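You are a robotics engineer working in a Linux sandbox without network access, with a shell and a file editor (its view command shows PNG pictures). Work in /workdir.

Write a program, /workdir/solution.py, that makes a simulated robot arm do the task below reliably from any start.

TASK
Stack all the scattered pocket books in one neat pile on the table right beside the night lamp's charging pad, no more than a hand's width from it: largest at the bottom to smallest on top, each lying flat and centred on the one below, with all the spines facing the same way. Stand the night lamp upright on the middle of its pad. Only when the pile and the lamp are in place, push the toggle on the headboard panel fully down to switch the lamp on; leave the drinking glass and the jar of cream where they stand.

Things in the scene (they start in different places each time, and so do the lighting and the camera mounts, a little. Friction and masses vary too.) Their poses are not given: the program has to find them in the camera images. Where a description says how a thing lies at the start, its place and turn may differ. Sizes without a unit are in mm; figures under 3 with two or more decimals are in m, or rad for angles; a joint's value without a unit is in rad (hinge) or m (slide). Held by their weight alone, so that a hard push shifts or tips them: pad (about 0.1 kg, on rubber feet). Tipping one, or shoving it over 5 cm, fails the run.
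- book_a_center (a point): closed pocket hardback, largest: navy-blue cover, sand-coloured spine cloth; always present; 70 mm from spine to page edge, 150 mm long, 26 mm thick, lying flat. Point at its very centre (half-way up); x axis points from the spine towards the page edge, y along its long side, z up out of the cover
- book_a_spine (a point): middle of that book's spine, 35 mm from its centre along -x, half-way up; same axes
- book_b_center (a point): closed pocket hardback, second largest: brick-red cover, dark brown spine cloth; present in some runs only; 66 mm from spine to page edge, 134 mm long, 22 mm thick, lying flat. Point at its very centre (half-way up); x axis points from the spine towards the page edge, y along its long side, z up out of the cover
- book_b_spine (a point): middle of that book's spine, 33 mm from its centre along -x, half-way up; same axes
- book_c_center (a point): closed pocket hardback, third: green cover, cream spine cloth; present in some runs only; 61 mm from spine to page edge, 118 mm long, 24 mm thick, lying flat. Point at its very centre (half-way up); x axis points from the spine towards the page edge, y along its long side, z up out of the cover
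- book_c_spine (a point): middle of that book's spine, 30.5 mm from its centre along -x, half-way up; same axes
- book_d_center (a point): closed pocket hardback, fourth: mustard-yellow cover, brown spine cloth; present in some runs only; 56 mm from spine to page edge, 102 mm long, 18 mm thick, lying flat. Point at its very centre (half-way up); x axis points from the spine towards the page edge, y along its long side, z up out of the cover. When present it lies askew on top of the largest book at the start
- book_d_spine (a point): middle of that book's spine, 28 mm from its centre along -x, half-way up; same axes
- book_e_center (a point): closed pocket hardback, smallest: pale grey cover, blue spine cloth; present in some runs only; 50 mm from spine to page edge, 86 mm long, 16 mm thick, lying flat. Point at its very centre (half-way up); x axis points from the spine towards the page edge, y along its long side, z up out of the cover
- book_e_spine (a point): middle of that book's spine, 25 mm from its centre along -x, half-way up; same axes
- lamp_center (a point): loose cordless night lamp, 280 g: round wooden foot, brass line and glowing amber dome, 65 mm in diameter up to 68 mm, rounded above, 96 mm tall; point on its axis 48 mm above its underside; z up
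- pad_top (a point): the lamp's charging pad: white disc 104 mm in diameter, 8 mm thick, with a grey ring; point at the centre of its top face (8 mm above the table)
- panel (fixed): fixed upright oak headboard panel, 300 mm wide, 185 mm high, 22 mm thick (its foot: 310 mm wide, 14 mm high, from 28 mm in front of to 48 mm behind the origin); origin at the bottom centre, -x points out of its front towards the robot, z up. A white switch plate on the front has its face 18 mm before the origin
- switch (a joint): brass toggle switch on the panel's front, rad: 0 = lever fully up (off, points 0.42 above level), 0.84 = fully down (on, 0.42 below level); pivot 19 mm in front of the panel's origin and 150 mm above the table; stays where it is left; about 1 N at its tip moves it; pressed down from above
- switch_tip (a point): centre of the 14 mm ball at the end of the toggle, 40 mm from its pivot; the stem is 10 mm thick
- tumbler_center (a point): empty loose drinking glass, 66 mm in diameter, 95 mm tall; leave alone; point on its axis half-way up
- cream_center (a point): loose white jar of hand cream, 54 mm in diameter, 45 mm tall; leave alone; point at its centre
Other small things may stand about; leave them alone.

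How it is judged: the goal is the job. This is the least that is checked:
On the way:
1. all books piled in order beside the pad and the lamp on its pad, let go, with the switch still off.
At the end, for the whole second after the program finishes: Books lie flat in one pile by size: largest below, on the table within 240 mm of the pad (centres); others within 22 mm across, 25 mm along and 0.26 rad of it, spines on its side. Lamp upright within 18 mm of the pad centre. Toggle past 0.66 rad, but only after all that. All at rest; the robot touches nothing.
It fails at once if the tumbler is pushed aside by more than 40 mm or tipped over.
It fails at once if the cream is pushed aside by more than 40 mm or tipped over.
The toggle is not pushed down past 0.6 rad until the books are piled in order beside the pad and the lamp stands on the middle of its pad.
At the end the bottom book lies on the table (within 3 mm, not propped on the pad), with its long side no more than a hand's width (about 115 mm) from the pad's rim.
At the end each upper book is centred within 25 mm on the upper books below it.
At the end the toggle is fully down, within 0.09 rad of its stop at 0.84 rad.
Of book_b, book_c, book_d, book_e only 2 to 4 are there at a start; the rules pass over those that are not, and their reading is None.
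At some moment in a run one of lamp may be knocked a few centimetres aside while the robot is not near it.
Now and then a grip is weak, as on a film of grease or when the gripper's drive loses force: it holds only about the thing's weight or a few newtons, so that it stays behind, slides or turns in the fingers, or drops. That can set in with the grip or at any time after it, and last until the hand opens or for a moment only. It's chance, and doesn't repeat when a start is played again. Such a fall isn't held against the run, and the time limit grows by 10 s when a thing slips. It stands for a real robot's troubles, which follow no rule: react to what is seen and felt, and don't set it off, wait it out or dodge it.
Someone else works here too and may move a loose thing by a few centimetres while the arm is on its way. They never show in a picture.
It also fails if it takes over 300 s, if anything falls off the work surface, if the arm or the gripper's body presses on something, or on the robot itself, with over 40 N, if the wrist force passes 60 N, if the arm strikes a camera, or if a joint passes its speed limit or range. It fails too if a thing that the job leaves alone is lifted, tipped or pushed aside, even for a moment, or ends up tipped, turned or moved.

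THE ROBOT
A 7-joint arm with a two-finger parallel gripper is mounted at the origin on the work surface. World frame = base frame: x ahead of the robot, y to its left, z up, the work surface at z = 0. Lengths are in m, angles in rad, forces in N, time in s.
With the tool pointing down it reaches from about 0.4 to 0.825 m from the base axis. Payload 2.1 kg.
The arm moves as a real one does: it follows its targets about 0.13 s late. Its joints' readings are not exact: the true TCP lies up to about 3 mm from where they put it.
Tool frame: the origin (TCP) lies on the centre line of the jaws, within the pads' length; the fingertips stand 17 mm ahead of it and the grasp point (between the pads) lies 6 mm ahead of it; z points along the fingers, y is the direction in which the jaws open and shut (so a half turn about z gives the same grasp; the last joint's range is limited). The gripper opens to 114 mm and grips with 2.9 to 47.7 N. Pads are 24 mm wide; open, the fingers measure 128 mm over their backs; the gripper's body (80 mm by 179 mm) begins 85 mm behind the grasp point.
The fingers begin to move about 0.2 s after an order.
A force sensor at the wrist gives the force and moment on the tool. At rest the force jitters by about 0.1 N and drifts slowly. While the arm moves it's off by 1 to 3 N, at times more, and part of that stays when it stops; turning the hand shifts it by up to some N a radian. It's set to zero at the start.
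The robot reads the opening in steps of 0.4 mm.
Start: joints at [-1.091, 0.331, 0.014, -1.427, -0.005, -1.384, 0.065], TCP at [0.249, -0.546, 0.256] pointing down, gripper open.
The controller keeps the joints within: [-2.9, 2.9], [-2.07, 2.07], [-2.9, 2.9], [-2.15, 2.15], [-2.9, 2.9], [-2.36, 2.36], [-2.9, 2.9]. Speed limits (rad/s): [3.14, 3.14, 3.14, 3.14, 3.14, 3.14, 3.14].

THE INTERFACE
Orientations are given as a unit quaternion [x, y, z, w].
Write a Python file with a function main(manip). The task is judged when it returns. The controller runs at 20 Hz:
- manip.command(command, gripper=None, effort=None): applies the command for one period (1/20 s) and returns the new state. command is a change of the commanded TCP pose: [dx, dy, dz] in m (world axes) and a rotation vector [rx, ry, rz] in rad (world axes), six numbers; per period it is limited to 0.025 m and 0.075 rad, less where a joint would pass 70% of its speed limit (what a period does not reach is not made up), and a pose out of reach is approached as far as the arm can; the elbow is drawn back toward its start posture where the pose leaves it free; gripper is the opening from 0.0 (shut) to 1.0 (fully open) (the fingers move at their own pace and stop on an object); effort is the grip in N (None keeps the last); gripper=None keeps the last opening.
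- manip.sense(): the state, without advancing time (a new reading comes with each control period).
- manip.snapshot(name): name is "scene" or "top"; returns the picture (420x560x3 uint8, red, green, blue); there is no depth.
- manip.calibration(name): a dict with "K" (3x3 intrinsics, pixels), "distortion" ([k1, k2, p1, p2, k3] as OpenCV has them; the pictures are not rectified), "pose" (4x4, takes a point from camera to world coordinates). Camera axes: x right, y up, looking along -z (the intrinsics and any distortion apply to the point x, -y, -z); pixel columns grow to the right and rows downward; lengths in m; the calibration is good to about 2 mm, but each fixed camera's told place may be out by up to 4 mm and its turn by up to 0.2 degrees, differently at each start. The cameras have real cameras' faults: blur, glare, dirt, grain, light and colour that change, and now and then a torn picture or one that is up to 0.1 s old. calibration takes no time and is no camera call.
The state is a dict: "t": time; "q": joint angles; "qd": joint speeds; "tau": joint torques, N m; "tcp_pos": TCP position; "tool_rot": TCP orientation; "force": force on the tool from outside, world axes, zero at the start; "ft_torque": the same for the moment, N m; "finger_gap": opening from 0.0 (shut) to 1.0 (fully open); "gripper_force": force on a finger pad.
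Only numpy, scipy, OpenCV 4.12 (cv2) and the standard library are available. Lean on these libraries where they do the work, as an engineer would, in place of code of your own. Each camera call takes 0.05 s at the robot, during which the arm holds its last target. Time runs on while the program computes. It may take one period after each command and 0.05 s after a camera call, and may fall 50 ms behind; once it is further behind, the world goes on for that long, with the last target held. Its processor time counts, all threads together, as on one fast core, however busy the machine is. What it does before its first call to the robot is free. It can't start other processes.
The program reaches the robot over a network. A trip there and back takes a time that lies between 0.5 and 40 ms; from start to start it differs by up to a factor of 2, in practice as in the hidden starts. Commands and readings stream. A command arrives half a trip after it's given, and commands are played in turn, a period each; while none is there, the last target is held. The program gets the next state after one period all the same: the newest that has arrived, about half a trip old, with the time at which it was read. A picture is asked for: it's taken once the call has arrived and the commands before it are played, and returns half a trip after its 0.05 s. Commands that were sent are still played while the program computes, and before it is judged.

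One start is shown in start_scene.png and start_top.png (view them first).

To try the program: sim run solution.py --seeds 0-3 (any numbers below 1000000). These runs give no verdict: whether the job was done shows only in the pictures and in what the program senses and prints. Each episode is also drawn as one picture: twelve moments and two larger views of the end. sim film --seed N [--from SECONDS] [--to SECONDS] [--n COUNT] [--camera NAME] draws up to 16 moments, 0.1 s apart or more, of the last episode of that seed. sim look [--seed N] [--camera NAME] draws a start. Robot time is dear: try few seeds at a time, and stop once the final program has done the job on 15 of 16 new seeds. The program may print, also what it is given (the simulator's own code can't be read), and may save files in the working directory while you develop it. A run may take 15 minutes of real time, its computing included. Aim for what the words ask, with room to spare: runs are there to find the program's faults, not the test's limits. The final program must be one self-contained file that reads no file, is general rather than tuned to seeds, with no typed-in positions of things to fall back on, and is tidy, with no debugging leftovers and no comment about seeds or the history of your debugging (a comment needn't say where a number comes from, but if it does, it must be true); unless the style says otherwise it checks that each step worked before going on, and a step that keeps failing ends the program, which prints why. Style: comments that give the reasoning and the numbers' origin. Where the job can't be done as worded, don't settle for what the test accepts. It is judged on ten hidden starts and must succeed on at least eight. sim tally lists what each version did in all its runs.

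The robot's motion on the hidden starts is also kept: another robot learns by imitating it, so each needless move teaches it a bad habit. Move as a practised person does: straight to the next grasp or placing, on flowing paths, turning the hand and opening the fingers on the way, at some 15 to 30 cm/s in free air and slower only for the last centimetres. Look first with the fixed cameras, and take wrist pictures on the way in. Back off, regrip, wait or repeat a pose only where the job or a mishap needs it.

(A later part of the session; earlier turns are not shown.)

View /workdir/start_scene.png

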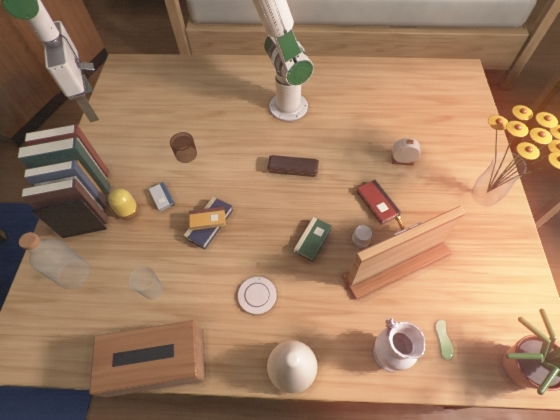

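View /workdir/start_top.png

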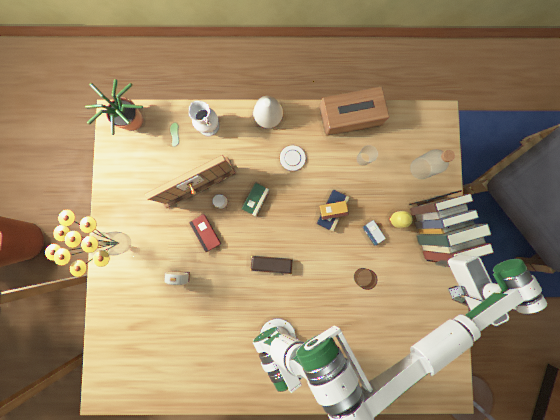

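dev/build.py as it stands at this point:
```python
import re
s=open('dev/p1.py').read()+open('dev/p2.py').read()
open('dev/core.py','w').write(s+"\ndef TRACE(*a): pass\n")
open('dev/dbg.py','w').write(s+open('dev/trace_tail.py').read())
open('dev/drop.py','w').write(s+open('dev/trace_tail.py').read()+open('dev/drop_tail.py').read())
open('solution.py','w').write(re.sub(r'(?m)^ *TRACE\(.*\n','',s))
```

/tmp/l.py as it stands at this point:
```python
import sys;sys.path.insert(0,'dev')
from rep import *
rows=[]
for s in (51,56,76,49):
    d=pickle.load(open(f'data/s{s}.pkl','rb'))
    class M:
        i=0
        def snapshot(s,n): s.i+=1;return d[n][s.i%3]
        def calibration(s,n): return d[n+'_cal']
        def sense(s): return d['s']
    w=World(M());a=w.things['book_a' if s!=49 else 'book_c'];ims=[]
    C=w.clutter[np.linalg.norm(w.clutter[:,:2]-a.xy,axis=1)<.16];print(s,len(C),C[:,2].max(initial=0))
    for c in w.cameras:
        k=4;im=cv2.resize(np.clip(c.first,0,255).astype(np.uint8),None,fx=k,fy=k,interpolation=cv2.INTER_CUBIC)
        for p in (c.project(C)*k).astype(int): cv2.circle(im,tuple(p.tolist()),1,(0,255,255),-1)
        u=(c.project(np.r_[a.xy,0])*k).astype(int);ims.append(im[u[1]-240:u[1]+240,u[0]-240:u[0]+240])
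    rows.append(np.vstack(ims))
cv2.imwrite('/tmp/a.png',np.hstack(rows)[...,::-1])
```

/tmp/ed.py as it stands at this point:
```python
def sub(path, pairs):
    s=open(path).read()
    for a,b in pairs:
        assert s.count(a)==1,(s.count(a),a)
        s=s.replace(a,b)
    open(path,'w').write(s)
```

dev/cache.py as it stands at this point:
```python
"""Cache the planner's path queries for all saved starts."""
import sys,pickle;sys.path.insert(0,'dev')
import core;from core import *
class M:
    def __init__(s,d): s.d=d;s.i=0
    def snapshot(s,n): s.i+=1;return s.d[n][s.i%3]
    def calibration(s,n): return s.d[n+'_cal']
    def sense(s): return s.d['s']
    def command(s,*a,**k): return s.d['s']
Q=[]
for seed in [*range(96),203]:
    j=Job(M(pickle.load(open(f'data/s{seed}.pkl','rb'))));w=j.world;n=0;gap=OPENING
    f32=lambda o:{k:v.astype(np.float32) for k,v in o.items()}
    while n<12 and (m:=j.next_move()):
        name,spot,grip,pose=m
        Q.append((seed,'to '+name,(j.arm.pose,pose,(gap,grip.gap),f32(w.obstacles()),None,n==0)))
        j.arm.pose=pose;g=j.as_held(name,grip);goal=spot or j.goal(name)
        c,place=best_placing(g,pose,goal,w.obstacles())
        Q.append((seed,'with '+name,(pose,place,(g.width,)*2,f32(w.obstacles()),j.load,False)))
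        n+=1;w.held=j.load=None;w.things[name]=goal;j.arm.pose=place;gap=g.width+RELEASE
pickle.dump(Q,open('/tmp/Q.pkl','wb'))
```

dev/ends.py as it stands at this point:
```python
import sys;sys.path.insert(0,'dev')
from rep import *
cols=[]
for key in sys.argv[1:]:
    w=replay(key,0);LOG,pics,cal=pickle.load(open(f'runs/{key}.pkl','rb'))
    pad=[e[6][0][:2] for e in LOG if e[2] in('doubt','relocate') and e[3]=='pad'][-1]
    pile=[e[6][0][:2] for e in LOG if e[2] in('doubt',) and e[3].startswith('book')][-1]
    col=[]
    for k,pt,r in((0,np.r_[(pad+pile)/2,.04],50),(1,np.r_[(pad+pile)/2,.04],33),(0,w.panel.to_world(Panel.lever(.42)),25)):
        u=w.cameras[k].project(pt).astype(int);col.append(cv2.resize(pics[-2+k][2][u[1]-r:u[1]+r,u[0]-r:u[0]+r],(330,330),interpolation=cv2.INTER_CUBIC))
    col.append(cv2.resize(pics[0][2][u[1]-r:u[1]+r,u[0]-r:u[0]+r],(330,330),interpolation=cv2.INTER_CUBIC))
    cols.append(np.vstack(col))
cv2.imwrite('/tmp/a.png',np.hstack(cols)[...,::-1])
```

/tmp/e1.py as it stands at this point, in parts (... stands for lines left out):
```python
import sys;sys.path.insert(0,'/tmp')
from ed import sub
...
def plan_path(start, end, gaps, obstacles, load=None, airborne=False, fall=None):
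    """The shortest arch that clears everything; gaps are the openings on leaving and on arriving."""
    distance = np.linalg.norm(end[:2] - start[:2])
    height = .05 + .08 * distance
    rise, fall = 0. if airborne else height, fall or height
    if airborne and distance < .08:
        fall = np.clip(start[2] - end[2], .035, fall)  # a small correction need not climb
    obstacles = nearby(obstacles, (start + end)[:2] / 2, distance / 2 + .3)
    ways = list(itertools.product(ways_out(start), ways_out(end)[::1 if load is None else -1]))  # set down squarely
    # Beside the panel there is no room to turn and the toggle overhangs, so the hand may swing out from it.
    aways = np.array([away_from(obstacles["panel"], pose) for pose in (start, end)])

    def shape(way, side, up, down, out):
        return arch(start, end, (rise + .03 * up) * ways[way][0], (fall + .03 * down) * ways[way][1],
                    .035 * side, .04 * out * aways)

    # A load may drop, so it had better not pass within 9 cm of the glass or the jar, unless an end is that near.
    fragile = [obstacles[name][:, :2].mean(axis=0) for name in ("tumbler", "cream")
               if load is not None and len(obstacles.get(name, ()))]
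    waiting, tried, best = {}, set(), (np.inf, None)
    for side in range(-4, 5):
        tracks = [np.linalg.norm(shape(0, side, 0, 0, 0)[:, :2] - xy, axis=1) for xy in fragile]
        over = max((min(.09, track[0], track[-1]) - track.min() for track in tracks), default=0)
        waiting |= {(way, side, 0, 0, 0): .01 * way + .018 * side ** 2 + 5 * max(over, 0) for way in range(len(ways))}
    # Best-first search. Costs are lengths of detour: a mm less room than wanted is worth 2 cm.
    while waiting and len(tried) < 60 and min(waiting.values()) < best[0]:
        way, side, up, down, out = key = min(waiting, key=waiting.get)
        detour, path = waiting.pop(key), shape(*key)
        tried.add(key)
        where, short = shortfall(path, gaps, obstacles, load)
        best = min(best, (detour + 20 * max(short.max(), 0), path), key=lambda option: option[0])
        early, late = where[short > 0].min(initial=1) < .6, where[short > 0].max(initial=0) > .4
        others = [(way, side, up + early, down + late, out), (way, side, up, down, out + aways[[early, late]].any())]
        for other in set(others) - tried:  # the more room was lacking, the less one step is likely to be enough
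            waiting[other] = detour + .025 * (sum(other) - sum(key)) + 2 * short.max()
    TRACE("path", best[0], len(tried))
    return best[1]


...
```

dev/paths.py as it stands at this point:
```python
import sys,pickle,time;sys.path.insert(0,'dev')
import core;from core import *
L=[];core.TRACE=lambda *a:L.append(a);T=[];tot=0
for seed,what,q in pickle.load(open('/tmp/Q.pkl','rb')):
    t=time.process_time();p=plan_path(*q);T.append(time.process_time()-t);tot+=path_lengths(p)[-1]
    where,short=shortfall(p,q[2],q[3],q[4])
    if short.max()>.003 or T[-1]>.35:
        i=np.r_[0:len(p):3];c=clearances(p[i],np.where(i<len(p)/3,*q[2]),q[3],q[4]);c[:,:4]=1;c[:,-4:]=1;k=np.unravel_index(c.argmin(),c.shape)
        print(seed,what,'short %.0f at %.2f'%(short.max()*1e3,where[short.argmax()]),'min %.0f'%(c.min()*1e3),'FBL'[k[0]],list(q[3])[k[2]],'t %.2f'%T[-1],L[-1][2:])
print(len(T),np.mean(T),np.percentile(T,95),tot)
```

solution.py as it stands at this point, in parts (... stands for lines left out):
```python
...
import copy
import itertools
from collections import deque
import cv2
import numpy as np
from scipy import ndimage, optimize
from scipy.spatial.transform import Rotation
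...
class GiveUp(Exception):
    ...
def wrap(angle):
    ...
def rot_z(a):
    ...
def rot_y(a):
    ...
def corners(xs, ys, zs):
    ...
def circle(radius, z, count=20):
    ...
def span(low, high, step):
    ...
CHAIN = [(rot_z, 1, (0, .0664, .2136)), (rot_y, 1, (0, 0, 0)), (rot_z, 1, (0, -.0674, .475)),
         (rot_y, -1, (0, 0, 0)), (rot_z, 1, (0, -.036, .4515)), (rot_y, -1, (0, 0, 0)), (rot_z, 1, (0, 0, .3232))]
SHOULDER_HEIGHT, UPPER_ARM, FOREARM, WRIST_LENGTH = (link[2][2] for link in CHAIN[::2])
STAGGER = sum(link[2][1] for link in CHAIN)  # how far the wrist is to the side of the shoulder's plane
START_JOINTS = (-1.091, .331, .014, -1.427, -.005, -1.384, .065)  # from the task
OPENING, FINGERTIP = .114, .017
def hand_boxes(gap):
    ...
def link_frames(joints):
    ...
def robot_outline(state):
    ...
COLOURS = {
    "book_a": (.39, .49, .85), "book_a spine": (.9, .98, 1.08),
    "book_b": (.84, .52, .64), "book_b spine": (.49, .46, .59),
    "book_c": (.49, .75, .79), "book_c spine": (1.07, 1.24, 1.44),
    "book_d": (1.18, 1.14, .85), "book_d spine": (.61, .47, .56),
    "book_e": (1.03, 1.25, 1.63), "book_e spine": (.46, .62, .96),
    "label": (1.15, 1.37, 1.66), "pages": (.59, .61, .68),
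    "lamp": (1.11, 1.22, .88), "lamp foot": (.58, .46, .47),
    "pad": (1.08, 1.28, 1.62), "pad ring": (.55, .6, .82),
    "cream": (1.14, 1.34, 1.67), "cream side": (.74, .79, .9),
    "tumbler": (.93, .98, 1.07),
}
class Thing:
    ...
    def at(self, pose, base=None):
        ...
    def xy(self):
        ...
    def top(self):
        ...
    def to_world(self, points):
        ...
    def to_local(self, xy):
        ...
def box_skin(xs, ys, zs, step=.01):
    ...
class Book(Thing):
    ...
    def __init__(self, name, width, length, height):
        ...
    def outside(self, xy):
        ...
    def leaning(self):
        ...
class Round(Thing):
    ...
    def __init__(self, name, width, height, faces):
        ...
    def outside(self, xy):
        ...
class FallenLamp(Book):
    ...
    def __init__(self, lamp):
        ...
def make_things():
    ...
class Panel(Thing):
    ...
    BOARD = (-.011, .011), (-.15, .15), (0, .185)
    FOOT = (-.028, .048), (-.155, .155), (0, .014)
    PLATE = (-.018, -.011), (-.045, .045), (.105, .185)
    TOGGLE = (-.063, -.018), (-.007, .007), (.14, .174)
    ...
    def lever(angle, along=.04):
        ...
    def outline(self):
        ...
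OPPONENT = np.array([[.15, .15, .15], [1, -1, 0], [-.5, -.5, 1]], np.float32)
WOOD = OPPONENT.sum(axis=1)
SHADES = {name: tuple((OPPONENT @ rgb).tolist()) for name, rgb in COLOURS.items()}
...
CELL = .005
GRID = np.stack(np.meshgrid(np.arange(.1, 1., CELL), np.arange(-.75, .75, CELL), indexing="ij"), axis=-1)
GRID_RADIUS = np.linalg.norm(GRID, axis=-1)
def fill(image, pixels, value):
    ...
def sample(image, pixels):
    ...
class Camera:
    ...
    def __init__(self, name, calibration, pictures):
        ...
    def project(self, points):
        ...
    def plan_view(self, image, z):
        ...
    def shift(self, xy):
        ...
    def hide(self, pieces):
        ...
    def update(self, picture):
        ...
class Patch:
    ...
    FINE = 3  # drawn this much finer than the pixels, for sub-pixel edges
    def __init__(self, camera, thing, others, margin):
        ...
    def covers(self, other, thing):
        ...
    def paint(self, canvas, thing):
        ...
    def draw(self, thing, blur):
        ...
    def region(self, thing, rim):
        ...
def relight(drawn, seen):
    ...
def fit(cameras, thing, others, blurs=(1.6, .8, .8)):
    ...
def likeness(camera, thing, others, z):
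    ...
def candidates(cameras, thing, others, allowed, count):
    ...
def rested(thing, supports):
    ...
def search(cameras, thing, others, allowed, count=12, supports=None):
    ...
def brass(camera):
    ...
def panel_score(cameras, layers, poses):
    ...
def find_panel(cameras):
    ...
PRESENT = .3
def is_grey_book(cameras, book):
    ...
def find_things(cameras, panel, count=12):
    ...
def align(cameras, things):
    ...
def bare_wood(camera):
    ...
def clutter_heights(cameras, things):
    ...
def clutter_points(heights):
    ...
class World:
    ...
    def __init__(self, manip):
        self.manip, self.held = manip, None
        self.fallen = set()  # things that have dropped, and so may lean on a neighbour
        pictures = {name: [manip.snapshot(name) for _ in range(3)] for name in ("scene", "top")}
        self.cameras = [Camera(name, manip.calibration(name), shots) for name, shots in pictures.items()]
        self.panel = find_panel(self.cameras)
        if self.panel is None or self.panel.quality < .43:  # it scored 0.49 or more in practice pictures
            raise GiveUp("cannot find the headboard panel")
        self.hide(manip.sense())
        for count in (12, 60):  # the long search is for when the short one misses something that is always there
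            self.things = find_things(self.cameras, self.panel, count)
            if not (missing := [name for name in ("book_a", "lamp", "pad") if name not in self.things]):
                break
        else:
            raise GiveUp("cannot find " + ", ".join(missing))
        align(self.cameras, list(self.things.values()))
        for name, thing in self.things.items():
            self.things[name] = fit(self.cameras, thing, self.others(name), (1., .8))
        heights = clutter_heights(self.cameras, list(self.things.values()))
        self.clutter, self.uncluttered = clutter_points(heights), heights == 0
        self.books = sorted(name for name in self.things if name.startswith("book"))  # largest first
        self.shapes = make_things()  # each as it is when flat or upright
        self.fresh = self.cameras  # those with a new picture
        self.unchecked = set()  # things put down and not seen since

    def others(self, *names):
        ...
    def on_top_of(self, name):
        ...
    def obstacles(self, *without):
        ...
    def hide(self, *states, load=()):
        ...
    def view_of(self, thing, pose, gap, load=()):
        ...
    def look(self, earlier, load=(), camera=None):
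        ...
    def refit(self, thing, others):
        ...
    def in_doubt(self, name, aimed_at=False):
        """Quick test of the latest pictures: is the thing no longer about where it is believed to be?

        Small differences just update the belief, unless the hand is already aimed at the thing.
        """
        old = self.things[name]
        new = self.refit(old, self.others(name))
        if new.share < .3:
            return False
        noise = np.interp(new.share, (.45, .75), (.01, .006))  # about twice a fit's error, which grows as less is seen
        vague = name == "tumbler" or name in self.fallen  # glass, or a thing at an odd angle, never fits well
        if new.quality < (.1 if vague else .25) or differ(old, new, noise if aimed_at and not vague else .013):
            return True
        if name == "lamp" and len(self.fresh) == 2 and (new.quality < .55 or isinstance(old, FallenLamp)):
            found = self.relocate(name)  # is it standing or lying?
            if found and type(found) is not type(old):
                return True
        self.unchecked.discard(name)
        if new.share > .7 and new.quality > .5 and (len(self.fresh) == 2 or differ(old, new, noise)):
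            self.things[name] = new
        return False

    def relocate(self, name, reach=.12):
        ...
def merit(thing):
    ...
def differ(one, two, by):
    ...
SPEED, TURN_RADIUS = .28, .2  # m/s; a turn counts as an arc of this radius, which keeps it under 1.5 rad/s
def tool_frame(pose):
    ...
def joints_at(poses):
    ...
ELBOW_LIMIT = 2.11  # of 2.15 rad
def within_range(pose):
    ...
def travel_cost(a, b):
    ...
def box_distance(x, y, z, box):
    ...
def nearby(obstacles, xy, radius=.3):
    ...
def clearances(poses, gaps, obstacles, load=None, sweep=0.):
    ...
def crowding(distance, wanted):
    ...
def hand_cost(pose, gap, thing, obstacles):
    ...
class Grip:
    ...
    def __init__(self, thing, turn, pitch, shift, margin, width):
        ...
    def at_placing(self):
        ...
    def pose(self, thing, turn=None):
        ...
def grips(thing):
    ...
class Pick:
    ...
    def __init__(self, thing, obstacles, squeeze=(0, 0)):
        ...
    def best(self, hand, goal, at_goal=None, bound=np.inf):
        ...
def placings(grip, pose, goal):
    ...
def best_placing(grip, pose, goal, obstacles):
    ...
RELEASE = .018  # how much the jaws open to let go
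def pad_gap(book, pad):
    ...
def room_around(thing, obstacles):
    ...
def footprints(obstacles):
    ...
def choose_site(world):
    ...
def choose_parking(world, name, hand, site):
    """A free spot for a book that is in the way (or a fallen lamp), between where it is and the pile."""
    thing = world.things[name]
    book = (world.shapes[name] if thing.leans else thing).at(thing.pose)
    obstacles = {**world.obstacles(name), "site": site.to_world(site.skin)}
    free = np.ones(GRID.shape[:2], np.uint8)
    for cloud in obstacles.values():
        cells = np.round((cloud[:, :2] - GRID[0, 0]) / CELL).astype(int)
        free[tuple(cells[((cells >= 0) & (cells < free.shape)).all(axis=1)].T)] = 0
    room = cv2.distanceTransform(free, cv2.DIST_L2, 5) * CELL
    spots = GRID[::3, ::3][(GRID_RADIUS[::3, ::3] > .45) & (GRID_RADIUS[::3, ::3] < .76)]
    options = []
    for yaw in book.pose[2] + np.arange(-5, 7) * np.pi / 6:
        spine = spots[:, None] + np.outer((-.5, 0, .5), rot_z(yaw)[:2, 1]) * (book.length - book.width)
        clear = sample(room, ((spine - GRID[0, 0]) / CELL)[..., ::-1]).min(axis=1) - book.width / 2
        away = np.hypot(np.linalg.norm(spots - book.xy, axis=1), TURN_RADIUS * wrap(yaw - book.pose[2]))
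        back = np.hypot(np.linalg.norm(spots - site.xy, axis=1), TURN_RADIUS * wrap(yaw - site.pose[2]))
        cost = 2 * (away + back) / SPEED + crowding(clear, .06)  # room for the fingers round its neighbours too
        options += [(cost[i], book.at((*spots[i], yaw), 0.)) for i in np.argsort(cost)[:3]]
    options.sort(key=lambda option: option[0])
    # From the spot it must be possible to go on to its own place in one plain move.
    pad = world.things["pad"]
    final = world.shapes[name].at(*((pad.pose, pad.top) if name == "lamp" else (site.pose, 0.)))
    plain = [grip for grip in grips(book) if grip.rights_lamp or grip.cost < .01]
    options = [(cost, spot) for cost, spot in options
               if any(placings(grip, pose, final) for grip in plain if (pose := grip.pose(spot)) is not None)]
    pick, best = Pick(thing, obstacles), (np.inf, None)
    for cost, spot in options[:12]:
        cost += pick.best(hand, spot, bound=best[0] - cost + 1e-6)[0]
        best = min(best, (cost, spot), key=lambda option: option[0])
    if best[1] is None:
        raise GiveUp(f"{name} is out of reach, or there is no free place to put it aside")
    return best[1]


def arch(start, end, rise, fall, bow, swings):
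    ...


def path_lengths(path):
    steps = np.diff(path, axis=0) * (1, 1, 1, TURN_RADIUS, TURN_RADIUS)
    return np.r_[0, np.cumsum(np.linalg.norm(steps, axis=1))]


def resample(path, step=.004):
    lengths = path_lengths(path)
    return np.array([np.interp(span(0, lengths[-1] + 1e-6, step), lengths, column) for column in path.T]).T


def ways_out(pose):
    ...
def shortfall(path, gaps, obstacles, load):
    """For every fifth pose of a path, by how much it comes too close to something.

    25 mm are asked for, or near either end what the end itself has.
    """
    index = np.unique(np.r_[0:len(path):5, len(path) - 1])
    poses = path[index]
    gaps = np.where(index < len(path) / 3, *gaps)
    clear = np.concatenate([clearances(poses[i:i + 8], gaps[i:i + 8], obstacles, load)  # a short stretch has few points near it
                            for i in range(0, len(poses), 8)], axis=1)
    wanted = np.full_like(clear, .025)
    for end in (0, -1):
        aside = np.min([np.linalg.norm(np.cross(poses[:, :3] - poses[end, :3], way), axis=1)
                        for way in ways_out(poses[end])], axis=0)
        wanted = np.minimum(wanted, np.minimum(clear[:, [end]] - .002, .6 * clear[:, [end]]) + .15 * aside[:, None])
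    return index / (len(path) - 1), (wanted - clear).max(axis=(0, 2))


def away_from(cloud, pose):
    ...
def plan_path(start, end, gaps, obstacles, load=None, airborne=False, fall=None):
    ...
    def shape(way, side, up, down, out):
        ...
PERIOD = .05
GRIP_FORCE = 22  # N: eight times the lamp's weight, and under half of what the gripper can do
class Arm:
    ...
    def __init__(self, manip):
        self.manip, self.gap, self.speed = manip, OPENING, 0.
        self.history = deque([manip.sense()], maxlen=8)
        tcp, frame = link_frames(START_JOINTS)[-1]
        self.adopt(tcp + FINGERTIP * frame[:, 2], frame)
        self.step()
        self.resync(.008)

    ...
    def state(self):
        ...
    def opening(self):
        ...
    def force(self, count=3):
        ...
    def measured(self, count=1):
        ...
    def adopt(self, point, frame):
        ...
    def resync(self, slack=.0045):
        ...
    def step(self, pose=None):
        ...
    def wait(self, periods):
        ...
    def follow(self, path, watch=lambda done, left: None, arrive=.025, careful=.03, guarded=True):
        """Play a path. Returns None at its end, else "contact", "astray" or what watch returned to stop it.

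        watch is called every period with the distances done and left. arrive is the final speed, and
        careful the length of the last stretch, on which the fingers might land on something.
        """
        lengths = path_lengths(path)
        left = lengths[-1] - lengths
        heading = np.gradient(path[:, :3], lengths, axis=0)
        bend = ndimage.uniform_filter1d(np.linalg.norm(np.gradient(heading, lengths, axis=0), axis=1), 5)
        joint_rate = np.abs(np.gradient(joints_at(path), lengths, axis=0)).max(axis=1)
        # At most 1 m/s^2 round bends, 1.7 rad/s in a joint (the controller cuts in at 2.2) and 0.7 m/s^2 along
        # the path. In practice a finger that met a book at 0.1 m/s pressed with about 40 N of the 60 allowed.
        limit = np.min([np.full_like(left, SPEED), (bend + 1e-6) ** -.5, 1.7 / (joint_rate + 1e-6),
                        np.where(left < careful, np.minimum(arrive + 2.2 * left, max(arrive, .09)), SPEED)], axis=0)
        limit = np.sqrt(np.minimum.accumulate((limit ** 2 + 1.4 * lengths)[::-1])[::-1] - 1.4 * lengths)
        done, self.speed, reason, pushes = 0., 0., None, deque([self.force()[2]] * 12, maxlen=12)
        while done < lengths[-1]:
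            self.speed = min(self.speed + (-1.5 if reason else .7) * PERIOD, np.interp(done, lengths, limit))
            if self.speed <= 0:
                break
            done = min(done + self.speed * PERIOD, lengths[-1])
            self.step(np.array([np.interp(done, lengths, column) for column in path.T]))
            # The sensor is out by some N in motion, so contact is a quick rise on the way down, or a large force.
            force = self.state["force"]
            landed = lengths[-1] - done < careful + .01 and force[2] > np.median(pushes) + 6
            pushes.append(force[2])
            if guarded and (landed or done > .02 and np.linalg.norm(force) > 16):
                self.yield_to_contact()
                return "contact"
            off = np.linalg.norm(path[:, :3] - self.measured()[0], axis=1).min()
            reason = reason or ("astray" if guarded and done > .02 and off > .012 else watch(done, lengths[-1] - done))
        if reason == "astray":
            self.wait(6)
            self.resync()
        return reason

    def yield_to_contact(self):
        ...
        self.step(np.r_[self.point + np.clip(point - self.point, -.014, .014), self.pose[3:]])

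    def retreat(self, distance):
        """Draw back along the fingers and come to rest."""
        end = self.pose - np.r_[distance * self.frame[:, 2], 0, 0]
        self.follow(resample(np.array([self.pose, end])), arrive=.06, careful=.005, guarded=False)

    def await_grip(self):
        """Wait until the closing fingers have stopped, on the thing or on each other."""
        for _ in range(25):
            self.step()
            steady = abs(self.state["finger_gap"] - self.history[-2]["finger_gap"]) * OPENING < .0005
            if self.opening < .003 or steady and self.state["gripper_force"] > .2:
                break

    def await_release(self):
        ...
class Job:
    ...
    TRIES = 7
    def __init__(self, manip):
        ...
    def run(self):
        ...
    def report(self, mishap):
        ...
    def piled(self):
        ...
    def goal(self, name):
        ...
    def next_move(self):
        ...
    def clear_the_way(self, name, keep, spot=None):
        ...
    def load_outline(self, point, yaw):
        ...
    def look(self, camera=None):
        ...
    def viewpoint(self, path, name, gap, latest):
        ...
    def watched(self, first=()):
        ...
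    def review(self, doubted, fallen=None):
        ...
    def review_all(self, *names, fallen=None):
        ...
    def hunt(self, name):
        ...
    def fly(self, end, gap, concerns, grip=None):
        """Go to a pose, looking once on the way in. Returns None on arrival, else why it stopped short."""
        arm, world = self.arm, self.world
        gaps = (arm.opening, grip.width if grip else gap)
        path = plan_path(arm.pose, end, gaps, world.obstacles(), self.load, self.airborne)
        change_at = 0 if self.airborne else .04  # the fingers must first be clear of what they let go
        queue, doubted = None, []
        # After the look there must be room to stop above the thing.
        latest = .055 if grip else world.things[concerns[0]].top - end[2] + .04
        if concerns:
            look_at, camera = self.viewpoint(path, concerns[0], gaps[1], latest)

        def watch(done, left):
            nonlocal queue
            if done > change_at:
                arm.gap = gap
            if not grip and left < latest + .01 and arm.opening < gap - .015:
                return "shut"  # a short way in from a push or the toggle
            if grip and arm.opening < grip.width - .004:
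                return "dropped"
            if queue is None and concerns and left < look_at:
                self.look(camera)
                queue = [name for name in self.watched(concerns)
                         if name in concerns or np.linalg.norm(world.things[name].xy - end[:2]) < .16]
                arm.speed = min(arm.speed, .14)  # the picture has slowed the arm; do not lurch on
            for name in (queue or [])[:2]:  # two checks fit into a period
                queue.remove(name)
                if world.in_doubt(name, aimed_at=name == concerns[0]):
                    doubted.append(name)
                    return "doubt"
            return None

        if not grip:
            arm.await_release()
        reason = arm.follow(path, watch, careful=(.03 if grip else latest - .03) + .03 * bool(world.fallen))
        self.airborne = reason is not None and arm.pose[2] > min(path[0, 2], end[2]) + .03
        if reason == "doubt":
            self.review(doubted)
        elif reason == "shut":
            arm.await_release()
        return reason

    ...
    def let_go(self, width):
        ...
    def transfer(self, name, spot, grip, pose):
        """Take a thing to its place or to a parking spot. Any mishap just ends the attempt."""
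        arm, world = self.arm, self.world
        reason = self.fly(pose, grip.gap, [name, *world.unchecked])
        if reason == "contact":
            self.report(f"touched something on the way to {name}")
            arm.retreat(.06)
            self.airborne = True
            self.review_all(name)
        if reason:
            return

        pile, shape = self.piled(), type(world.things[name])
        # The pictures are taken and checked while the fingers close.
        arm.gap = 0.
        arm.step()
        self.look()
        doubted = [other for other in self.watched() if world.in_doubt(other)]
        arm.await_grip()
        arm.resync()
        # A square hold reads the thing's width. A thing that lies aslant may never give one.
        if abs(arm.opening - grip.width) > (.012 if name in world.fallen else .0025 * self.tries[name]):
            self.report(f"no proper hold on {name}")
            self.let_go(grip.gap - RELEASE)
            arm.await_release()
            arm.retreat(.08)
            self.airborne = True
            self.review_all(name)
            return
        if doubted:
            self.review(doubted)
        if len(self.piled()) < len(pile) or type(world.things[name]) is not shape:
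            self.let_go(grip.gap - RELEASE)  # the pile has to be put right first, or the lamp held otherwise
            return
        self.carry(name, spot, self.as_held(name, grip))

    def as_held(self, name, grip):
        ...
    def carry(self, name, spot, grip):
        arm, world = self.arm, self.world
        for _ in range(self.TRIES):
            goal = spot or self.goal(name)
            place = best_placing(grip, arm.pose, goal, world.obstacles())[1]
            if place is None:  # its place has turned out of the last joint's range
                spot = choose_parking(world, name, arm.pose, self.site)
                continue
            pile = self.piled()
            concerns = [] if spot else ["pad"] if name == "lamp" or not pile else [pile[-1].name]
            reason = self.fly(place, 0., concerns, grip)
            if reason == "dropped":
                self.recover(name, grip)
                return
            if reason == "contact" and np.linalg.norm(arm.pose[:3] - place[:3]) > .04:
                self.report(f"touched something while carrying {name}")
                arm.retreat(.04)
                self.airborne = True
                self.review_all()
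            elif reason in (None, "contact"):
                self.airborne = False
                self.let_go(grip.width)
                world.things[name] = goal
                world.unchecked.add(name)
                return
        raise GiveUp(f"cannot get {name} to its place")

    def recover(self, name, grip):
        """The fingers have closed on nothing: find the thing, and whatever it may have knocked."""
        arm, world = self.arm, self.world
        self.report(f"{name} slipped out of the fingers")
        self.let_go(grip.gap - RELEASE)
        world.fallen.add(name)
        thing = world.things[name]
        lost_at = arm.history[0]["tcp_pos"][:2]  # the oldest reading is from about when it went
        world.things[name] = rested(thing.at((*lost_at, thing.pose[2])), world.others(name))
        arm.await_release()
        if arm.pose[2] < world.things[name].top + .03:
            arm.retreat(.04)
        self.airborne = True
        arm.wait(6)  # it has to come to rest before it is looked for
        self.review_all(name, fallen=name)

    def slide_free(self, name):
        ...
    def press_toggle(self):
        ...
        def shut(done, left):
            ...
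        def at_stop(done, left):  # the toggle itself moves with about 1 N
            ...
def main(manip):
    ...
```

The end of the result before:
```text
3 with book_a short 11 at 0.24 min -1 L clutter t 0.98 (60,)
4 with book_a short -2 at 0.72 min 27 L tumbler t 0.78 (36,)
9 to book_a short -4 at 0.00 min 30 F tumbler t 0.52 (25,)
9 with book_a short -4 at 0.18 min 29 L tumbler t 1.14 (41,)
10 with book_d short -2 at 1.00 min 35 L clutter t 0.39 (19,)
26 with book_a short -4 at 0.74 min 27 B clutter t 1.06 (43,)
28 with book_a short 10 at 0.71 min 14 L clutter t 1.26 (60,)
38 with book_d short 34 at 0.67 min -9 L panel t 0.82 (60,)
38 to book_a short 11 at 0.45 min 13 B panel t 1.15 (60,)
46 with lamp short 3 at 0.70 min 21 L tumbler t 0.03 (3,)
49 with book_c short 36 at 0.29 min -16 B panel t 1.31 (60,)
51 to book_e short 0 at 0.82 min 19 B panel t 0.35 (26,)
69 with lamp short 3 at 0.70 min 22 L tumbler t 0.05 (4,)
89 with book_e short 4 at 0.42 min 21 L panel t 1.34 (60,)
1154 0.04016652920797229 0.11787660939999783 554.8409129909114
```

```bash
cd /workdir; export OMP_NUM_THREADS=1; cat > /tmp/e1.py <<'EOF'
s=open('dev/p2.py').read()
a=s.index('    waiting, tried, best = {}, set()');b=s.index('    TRACE("path"')
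new='''    bows = {}  # what each sideways bow costs; all costs here are lengths of detour
    for side in range(-4, 5):
        tracks = [np.linalg.norm(shape(0, side, 0, 0, 0)[:, :2] - xy, axis=1) for xy in fragile]
        over = max((min(.09, track[0], track[-1]) - track.min() for track in tracks), default=0)
        bows[side] = .018 * side ** 2 + 5 * max(over, 0)

    def detour(way, side, *steps):
        return .01 * way + bows[side] + .025 * sum(steps)

    # Best-first search. A mm less room than wanted is worth 2 cm; it also makes the arch's neighbours less promising.
    first = itertools.product(range(len(ways)), {0, min(bows, key=bows.get)}, [0], [0], [0])
    waiting, tried, best = {key: detour(*key) for key in first}, set(), (np.inf, None)
    while waiting and len(tried) < 80 and min(waiting.values()) < best[0]:
        way, side, up, down, out = key = min(waiting, key=waiting.get)
        del waiting[key]
        tried.add(key)
        path = shape(*key)
        where, short = shortfall(path, gaps, obstacles, load)
        lack, tight = max(short.max(), 0), where[short > .5 * short.max()]
        best = min(best, (detour(*key) + 20 * lack, path), key=lambda option: option[0])
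        if lack:
            early, late = tight.min() < .6, tight.max() > .4
            for other in {(way, side, up + early, down + late, out), (way, max(side - 1, -4), up, down, out),
                          (way, min(side + 1, 4), up, down, out),
                          (way, side, up, down, out + aways[[early, late]].any())} - tried:
                waiting[other] = min(waiting.get(other, np.inf), detour(*other) + 10 * lack)
'''
open('dev/p2.py','w').write(s[:a]+new+s[b:])
EOF
python3 /tmp/e1.py; python3 dev/build.py; python3 dev/paths.py; cat > /tmp/l.py <<'EOF'
import sys,pickle;sys.path.insert(0,'dev')
from core import *
np.set_printoptions(precision=3,suppress=True,linewidth=200)
q=[q for s,w,q in pickle.load(open('/tmp/Q.pkl','rb')) if s==49 and w=='with book_c'][0]
print(q[0],q[1],q[4],away_from(q[3]['panel'],q[0]));p=plan_path(*q)[::5]
c=clearances(p,q[2][0],{'p':q[3]['panel'],'c':q[3]['cream']},q[4])
print(np.c_[p,c[:,:,0].T,c[:,:,1].min(0)][:25])
EOF
python3 /tmp/l.py
```

```text
3 with book_a short -0 at 0.19 min 7 L clutter t 0.52 (23,)
5 with book_b short 5 at 0.54 min 20 L tumbler t 0.06 (3,)
10 to book_e short 3 at 0.46 min 13 F book_d t 0.05 (6,)
20 to book_d short 5 at 0.57 min 14 F book_c t 0.01 (2,)
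28 with book_a short 2 at 0.64 min 23 L clutter t 0.51 (21,)
31 to book_d short 4 at 0.58 min 14 F book_c t 0.05 (5,)
38 with book_d short 34 at 0.67 min -9 L panel t 1.18 (80,)
38 to book_a short 4 at 0.94 min 12 B panel t 0.42 (33,)
39 with book_b short 5 at 0.69 min 19 L tumbler t 0.11 (4,)
46 with lamp short 3 at 0.70 min 21 L tumbler t 0.02 (2,)
60 with book_e short 5 at 0.36 min 9 L book_d t 0.03 (3,)
69 with lamp short 3 at 0.70 min 22 L tumbler t 0.10 (4,)
72 with lamp short 4 at 0.60 min 20 L tumbler t 0.01 (1,)
74 with book_c short 3 at 0.23 min 22 L tumbler t 0.03 (3,)
75 with book_d short 5 at 0.22 min 20 L tumbler t 0.05 (4,)
78 to lamp short 3 at 0.61 min 9 F lamp t 0.02 (3,)
85 to book_e short 3 at 0.44 min 22 F tumbler t 0.03 (3,)
86 with book_e short 4 at 0.43 min 10 L book_d t 0.03 (3,)
89 with book_e short 0 at 0.48 min 25 L panel t 1.41 (44,)
1154 0.03305012222616983 0.08955469629999939 554.4293972302048
[ 0.413  0.346  0.011 -0.747  0.6  ] [0.551 0.057 0.037 1.047 0.6  ] ((np.float64(-0.03352361188580108), np.float64(0.08447638811419891)), (-0.0305, 0.0305), (np.float64(-0.010775709680740424), np.float64(0.013224290319259577))) [-0.733 -0.68  -0.   ]
[[ 0.413  0.346  0.011 -0.747  0.6    0.039  0.008  0.042  0.066]
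 [ 0.413  0.346  0.031 -0.747  0.6    0.042  0.008  0.043  0.066]
 [ 0.413  0.346  0.051 -0.747  0.6    0.044  0.008  0.05   0.066]
 [ 0.41   0.343  0.068 -0.747  0.6    0.035  0.011  0.061  0.068]
 [ 0.399  0.331  0.08  -0.738  0.6    0.037  0.023  0.056  0.07 ]
 [ 0.394  0.317  0.093 -0.714  0.6    0.042  0.036  0.057  0.071]
 [ 0.396  0.303  0.104 -0.672  0.6    0.048  0.039  0.058  0.071]
 [ 0.405  0.292  0.113 -0.618  0.6    0.05   0.038  0.059  0.069]
 [ 0.417  0.283  0.119 -0.561  0.6    0.051  0.038  0.059  0.068]
 [ 0.43   0.275  0.123 -0.503  0.6    0.051  0.036  0.059  0.068]
 [ 0.445  0.268  0.126 -0.445  0.6    0.052  0.033  0.06   0.071]
 [ 0.46   0.262  0.129 -0.387  0.6    0.053  0.03   0.056  0.073]
 [ 0.474  0.257  0.13  -0.328  0.6    0.057  0.027  0.046  0.075]
 [ 0.489  0.251  0.131 -0.268  0.6    0.062  0.028  0.039  0.076]
 [ 0.504  0.245  0.132 -0.207  0.6    0.061  0.03   0.036  0.076]
 [ 0.518  0.239  0.132 -0.143  0.6    0.056  0.035  0.035  0.077]
 [ 0.532  0.233  0.132 -0.078  0.6    0.051  0.044  0.036  0.076]
 [ 0.545  0.226  0.132 -0.01   0.6    0.048  0.055  0.038  0.076]
 [ 0.557  0.219  0.131  0.061  0.6    0.046  0.061  0.043  0.075]
 [ 0.567  0.211  0.13   0.135  0.6    0.049  0.064  0.049  0.074]
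 [ 0.576  0.202  0.128  0.211  0.6    0.055  0.069  0.057  0.072]
 [ 0.583  0.191  0.126  0.289  0.6    0.064  0.077  0.066  0.071]
 [ 0.587  0.18   0.125  0.368  0.6    0.076  0.088  0.074  0.069]
 [ 0.589  0.168  0.122  0.447  0.6    0.088  0.1    0.082  0.068]
 [ 0.589  0.156  0.12   0.523  0.6    0.101  0.115  0.088  0.069]]
```

```bash
cd /workdir; export OMP_NUM_THREADS=1; sed -i "s/s==49 and w=='with book_c'/s==38 and w=='with book_d'/; s/\[:25\]//" /tmp/l.py; cat >> /tmp/l.py <<'EOF'
P=q[3]['panel'];print(P[P[:,2]>.18][[0,-1]],away_from(P,q[1]))
import core
o=core.shortfall
def sf(*a):
    r=o(*a);print(sys._getframe(1).f_locals['key'],'%.0f@%.2f'%(r[1].max()*1e3,r[0][r[1].argmax()]),end='; ');return r
core.shortfall=sf;plan_path(*q)
EOF
python3 /tmp/l.py
```

```text
[ 0.398  0.32   0.032 -1.013 -0.15 ] [ 0.699  0.285  0.006 -0.49  -0.15 ] ((np.float64(-0.050077565662017674), np.float64(0.05192243433798233)), (-0.028, 0.028), (np.float64(-0.005793257589683191), np.float64(0.012206742410316808))) [-0.795 -0.606 -0.   ]
[[ 0.398  0.32   0.032 -1.013 -0.15   0.055  0.024  0.085  0.139]
 [ 0.399  0.318  0.052 -1.013 -0.15   0.055  0.026  0.09   0.137]
 [ 0.403  0.316  0.071 -1.01  -0.15   0.054  0.029  0.074  0.134]
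 [ 0.417  0.318  0.083 -0.987 -0.15   0.047  0.023  0.057  0.124]
 [ 0.435  0.321  0.09  -0.958 -0.15   0.044  0.008  0.044  0.113]
 [ 0.453  0.325  0.093 -0.928 -0.15   0.044  0.001  0.035  0.101]
 [ 0.472  0.328  0.095 -0.897 -0.15   0.03   0.002  0.035  0.091]
 [ 0.49   0.331  0.095 -0.865 -0.15   0.017  0.002  0.02   0.083]
 [ 0.509  0.333  0.095 -0.832 -0.15   0.     0.002  0.006  0.075]
 [ 0.528  0.334  0.095 -0.8   -0.15  -0.002  0.001 -0.009  0.064]
 [ 0.547  0.333  0.093 -0.767 -0.15  -0.003  0.    -0.008  0.054]
 [ 0.565  0.332  0.092 -0.734 -0.15   0.01  -0.001 -0.007  0.046]
 [ 0.584  0.329  0.09  -0.701 -0.15   0.007 -0.    -0.005  0.042]
 [ 0.602  0.325  0.087 -0.668 -0.15  -0.001 -0.    -0.006  0.04 ]
 [ 0.62   0.319  0.084 -0.636 -0.15   0.013 -0.001 -0.009  0.041]
 [ 0.637  0.313  0.08  -0.604 -0.15   0.029  0.003 -0.005  0.041]
 [ 0.654  0.306  0.076 -0.573 -0.15   0.046  0.016  0.007  0.04 ]
 [ 0.671  0.299  0.069 -0.543 -0.15   0.064  0.033  0.025  0.039]
 [ 0.686  0.292  0.06  -0.515 -0.15   0.08   0.05   0.043  0.038]
 [ 0.697  0.286  0.045 -0.493 -0.15   0.083  0.063  0.044  0.037]
 [ 0.699  0.285  0.026 -0.49  -0.15   0.079  0.065  0.039  0.037]
 [ 0.699  0.285  0.006 -0.49  -0.15   0.078  0.065  0.038  0.037]]
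[[0.578 0.307 0.185]
 [0.458 0.461 0.185]] [ 0.948 -0.318 -0.   ]
(0, 1, 0, 0, 0) 34@0.67; (1, 1, 0, 0, 0) 34@0.66; (2, 1, 0, 0, 0) 34@0.66; (3, 1, 0, 0, 0) 33@0.47; (0, 0, 0, 0, 0) 33@0.68; (1, 0, 0, 0, 0) 34@0.67; (2, 0, 0, 0, 0) 34@0.67; (3, 0, 0, 0, 0) 34@0.66; (0, 1, 0, 0, np.int64(1)) 33@0.68; (1, 1, 0, 0, np.int64(1)) 33@0.67; (0, 2, 0, 0, 0) 34@0.45; (2, 1, 0, 0, np.int64(1)) 33@0.50; (0, 1, 0, 0, np.int64(2)) 32@0.53; (0, 1, np.int64(1), np.int64(1), 0) 34@0.47; (1, 2, 0, 0, 0) 34@0.45; (3, 1, 0, 0, np.int64(1)) 33@0.49; (1, 1, 0, 0, np.int64(2)) 32@0.53; (0, 1, 0, 0, np.int64(3)) 31@0.55; (2, 2, 0, 0, 0) 34@0.45; (0, 2, 0, 0, np.int64(1)) 34@0.44; (1, 1, np.int64(1), np.int64(1), 0) 34@0.47; (2, 1, 0, 0, np.int64(2)) 32@0.53; (1, 1, 0, 0, np.int64(3)) 31@0.54; (3, 2, 0, 0, 0) 34@0.44; (1, 2, 0, 0, np.int64(1)) 34@0.43; (2, 1, np.int64(1), np.int64(1), 0) 33@0.47; (0, 1, np.int64(1), np.int64(1), np.int64(1)) 33@0.49; (0, 2, 0, 0, np.int64(2)) 34@0.45; (3, 1, 0, 0, np.int64(2)) 32@0.52; (0, 1, 0, 0, np.int64(4)) 37@0.82; (3, 1, np.int64(1), np.int64(1), 0) 34@0.46; (2, 2, 0, 0, np.int64(1)) 34@0.47; (1, 2, 0, 0, np.int64(2)) 34@0.44; (1, 1, np.int64(1), np.int64(1), np.int64(1)) 33@0.48; (2, 1, 0, 0, np.int64(3)) 32@0.55; (0, 1, np.int64(1), np.int64(1), np.int64(2)) 32@0.53; (1, 1, 0, 0, np.int64(4)) 46@0.84; (3, 2, 0, 0, np.int64(1)) 34@0.43; (3, 1, 0, 0, np.int64(3)) 32@0.54; (2, 1, np.int64(1), np.int64(1), np.int64(1)) 34@0.49; (1, 1, np.int64(1), np.int64(1), np.int64(2)) 32@0.52; (0, 2, np.int64(1), np.int64(1), 0) 34@0.45; (0, 2, 0, 0, np.int64(3)) 33@0.48; (2, 2, 0, 0, np.int64(2)) 34@0.44; (3, 1, np.int64(1), np.int64(1), np.int64(1)) 34@0.48; (1, 2, np.int64(1), np.int64(1), 0) 34@0.45; (1, 2, 0, 0, np.int64(3)) 33@0.47; (2, 1, 0, 0, np.int64(4)) 37@0.85; (0, 1, np.int64(2), np.int64(2), 0) 33@0.63; (0, 1, np.int64(1), np.int64(1), np.int64(3)) 32@0.55; (3, 2, 0, 0, np.int64(2)) 34@0.44; (2, 1, np.int64(1), np.int64(1), np.int64(2)) 33@0.53; (2, 2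, np.int64(1), np.int64(1), 0) 34@0.49; (3, 1, 0, 0, np.int64(4)) 47@0.84; (1, 1, np.int64(2), np.int64(2), 0) 34@0.46; (1, 1, np.int64(1), np.int64(1), np.int64(3)) 32@0.54; (0, 2, np.int64(1), np.int64(1), np.int64(1)) 34@0.48; (3, 1, np.int64(1), np.int64(1), np.int64(2)) 33@0.51; (2, 2, 0, 0, np.int64(3)) 34@0.47; (2, 1, np.int64(2), np.int64(2), 0) 34@0.50; (3, 2, np.int64(1), np.int64(1), 0) 34@0.48; (1, 2, np.int64(1), np.int64(1), np.int64(1)) 34@0.43; (0, 1, np.int64(2), np.int64(2), np.int64(1)) 34@0.49; (3, 2, 0, 0, np.int64(3)) 34@0.47; (2, 1, np.int64(1), np.int64(1), np.int64(3)) 33@0.54; (0, 2, np.int64(1), np.int64(1), np.int64(2)) 34@0.49; (0, 0, 0, 0, np.int64(1)) 31@0.63; (3, 1, np.int64(2), np.int64(2), 0) 34@0.49; (1, 1, np.int64(2), np.int64(2), np.int64(1)) 34@0.48; (0, 0, 0, 0, np.int64(2)) 27@0.60; (0, 0, 0, 0, np.int64(3)) 25@0.86; (0, 0, 0, 0, np.int64(4)) 42@0.83; (0, 3, 0, 0, 0) 34@0.46; (0, 1, np.int64(1), np.int64(1), np.int64(4)) 33@0.83; (2, 2, np.int64(1), np.int64(1), np.int64(1)) 33@0.47; (3, 1, np.int64(1), np.int64(1), np.int64(3)) 32@0.53; (1, 2, np.int64(1), np.int64(1), np.int64(2)) 34@0.44; (0, 2, 0, 0, np.int64(4)) 34@0.83; (0, 1, np.int64(2), np.int64(2), np.int64(2)) 33@0.52; (0, 2, np.int64(2), np.int64(2), 0) 34@0.49;
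```

```bash
cd /workdir; export OMP_NUM_THREADS=1; cat > /tmp/e1.py <<'EOF'
import sys;sys.path.insert(0,'/tmp')
from ed import sub
sub('dev/p2.py',[('''    first = itertools.product(range(len(ways)), {0, min(bows, key=bows.get)}, [0], [0], [0])
''','''    first = [(way, side, 0, 0, 0) for way in range(len(ways)) for side in (0, min(bows, key=bows.get))]
    first += [(0, 0, high, high, 0) for high in (3, 6)]  # small steps show no way out of the middle of a tall thing
'''),
('''    # Best-first search. A mm less room than wanted is worth 2 cm; it also makes the arch's neighbours less promising.
''','''    # Best-first search. A mm less room than wanted is worth 2 cm, and makes similar arches less promising.
'''),
('''    clear = np.concatenate([clearances(poses[i:i + 8], gaps[i:i + 8], obstacles, load)  # a short stretch has few points near it
                            for i in range(0, len(poses), 8)], axis=1)
''','''    stretches = [np.s_[i:i + 8] for i in range(0, len(poses), 8)]  # a short one has few points near it
    clear = np.concatenate([clearances(poses[part], gaps[part], obstacles, load) for part in stretches], axis=1)
'''),
('''    options = []
    for yaw in book.pose[2] + np''','''    spots = spots[(np.abs(world.panel.to_local(spots) - (.3, 0)) > (.33, .22)).any(axis=1)]  # not behind the panel
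    options = []
    for yaw in book.pose[2] + np'''),
# back off along the path
('''        self.manip, self.gap, self.speed = manip, OPENING, 0.
''','''        self.manip, self.gap, self.speed = manip, OPENING, 0.
        self.trail = None  # the path that led to the last contact, backwards
'''),
('''                self.yield_to_contact()
                return "contact"
''','''                self.yield_to_contact()
                self.trail = path[:np.linalg.norm(path[:, :3] - self.point, axis=1).argmin()][::-1]
                return "contact"
'''),
('''    def await_grip(self):''','''    def back_off(self, distance):
        """After a contact, go back the way the hand came, which is known to be free."""
        path = resample(np.vstack([self.pose, self.trail]))
        self.follow(path[:int(distance / .004)], arrive=.06, careful=.005, guarded=False)

    def await_grip(self):'''),
('''            self.report(f"touched something on the way to {name}")
            arm.retreat(.06)''','''            self.report(f"touched something on the way to {name}")
            arm.back_off(.06)'''),
('''                arm.retreat(.04)
                self.airborne = True
                self.review_all()''','''                arm.back_off(.04)
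                self.airborne = True
                self.review_all()'''),
# false alarms
('''        self.unchecked = set()  # things put down and not seen since
''','''        self.unchecked = set()  # things put down and not seen since
        self.false_alarms = dict.fromkeys(self.things, 0)  # how often each was doubted, and was there after all
'''),
('''        if new.quality < (.1 if vague else .25) or differ(old, new, noise if aimed_at and not vague else .013):
''','''        alarms = self.false_alarms[name] * (len(self.fresh) == 1)  # one camera may see it badly; believe that less
        if (new.quality < (.1 if vague else .25) - .15 * alarms
                or differ(old, new, (noise if aimed_at and not vague else .013) + .003 * alarms)):
'''),
('''        if reason == "doubt":
            self.review(doubted)
''','''        if reason == "doubt":
            believed = world.things[doubted[0]]
            self.review(doubted)
            world.false_alarms[doubted[0]] += not differ(believed, world.things[doubted[0]], .005)
'''),
])
EOF
python3 /tmp/e1.py; python3 dev/build.py; python3 dev/cache.py;  python3 dev/paths.py; grep -n "def resample" -A4 solution.py; awk 'length>120' solution.py
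```

```text
10 to book_e short 3 at 0.46 min 13 F book_d t 0.05 (6,)
20 to book_d short 5 at 0.57 min 14 F book_c t 0.01 (2,)
31 to book_d short 4 at 0.58 min 14 F book_c t 0.03 (5,)
38 with book_d short -2 at 0.00 min 30 B panel t 0.42 (31,)
39 with book_b short 5 at 0.69 min 19 L tumbler t 0.05 (4,)
46 with lamp short 3 at 0.70 min 21 L tumbler t 0.02 (2,)
60 with book_e short 5 at 0.36 min 9 L book_d t 0.03 (3,)
69 with lamp short 3 at 0.70 min 22 L tumbler t 0.09 (4,)
72 with lamp short 4 at 0.60 min 20 L tumbler t 0.03 (1,)
74 with book_c short 3 at 0.23 min 22 L tumbler t 0.06 (3,)
86 with book_e short 4 at 0.43 min 10 L book_d t 0.03 (3,)
1154 0.02547953799826691 0.06656335104999928 567.2749493957363
1167:def resample(path, step=.004):
1168-    lengths = path_lengths(path)
1169-    return np.array([np.interp(span(0, lengths[-1] + 1e-6, step), lengths, column) for column in path.T]).T
1170-
1171-
```

```bash
cd /workdir; export OMP_NUM_THREADS=1; cat > /tmp/e1.py <<'EOF'
import sys;sys.path.insert(0,'/tmp')
from ed import sub
sub('dev/p2.py',[('''    first += [(0, 0, high, high, 0) for high in (3, 6)]  # small steps show no way out of the middle of a tall thing
''',''),
('''set(), (np.inf, None)
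    while waiting''','''set(), (np.inf, None)
    # Small steps show no way out of the middle of a tall thing, so high arches wait as a last resort.
    waiting |= {(0, 0, high, high, 0): .35 + .05 * high for high in (3, 6)}
    while waiting'''),
("path[:np.linalg.norm(path[:, :3] - self.point, axis=1).argmin()][::-1]","path[:1 + np.linalg.norm(path[1:, :3] - self.point, axis=1).argmin()][::-1]"),
])
EOF
python3 /tmp/e1.py; python3 dev/build.py; python3 dev/paths.py;awk 'length>120' solution.py; sim run dev/dbg.py --seeds 49,203 | tee /tmp/r.txt; python3 dev/ends.py $(grep KEY /tmp/r.txt | awk '{print $2}'); python3 dev/an.py 182d71bb 0 70 | grep -E "flown \['|toggle|relocate"
```

View /tmp/a.png

```text
5 with book_b short 5 at 0.54 min 20 L tumbler t 0.04 (3,)
10 to book_e short 3 at 0.46 min 13 F book_d t 0.04 (6,)
20 to book_d short 5 at 0.57 min 14 F book_c t 0.01 (2,)
28 with book_a short 2 at 0.64 min 23 L clutter t 0.54 (21,)
31 to book_d short 4 at 0.58 min 14 F book_c t 0.03 (5,)
38 with book_d short 34 at 0.67 min -9 L panel t 1.59 (80,)
38 to book_a short 4 at 0.94 min 12 B panel t 0.66 (33,)
39 with book_b short 5 at 0.69 min 19 L tumbler t 0.06 (4,)
46 with lamp short 3 at 0.70 min 21 L tumbler t 0.02 (2,)
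60 with book_e short 5 at 0.36 min 9 L book_d t 0.03 (3,)
69 with lamp short 3 at 0.70 min 22 L tumbler t 0.05 (4,)
72 with lamp short 4 at 0.60 min 20 L tumbler t 0.02 (1,)
74 with book_c short 3 at 0.23 min 22 L tumbler t 0.04 (3,)
75 with book_d short 5 at 0.22 min 20 L tumbler t 0.05 (4,)
78 to lamp short 3 at 0.61 min 9 F lamp t 0.02 (3,)
85 to book_e short 3 at 0.44 min 22 F tumbler t 0.03 (3,)
86 with book_e short 4 at 0.43 min 10 L book_d t 0.03 (3,)
89 with book_e short -2 at 0.47 min 27 L panel t 0.70 (45,)
1154 0.028502072515598 0.07766624550000169 554.8347680877283
seed 49: ran (53.33 s, 2.21 s of it while the program computed)
  peaks (forces smoothed over 0.04 s; joint_speed as a share of its limit): {'wrist_N': 6.29, 'joint_speed': 0.61}; upsets: ['pad was moved 26 mm at 4.3 s']
  printed:
    5.3 s: pad is 25 mm from where it was expected
    23.3 s: book_d slipped out of the fingers
    38.2 s: lamp slipped out of the fingers
    done: books piled, lamp on its pad, switch on
    KEY 16a115d4
seed 203: ran (49.16 s, 3.15 s of it while the program computed)
  peaks (forces smoothed over 0.04 s; joint_speed as a share of its limit): {'wrist_N': 7.36, 'joint_speed': 0.48}; upsets: ['pad was moved 23 mm at 13.0 s', 'lamp knocked at 27.3 s']
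  printed:
    13.3 s: pad is 23 mm from where it was expected
    30.7 s: lamp is 57 mm from where it was expected
    gave up: cannot find lamp any more
    KEY 182d71bb
seed 49 drawn, picture: /workdir/pics/film_131_49.png
seed 203 drawn, picture: /workdir/pics/film_131_203.png
2 run
13.52 relocate pad 2 d [-11.6  19.3   0. ] z 0.000 q 0.92 sh 1.00
13.52 flown ['doubt']
17.26 relocate lamp 2 d [-2.7 -0.9  0. ] z 0.000 q 0.51 sh 1.00
17.26 flown ['doubt']
18.40 relocate lamp 2 d [ 0.4 -0.2  0. ] z 0.000 q 0.44 sh 1.00
31.07 relocate lamp 2 d [38.  42.7  0. ] z 0.000 q 0.65 sh 1.00
43.13 relocate lamp 2 d [10.5 -1.   0. ] z 0.000 q 0.22 sh 0.32
43.29 relocate lamp 2 d [10.5 -1.   0. ] z 0.000 q 0.22 sh 0.32
45.17 relocate lamp 2 d [7.1 2.3 0. ] z 0.000 q -0.20 sh 1.00
47.67 relocate lamp 2 d [6.4 3.1 0. ] z 0.000 q -0.20 sh 1.00
```

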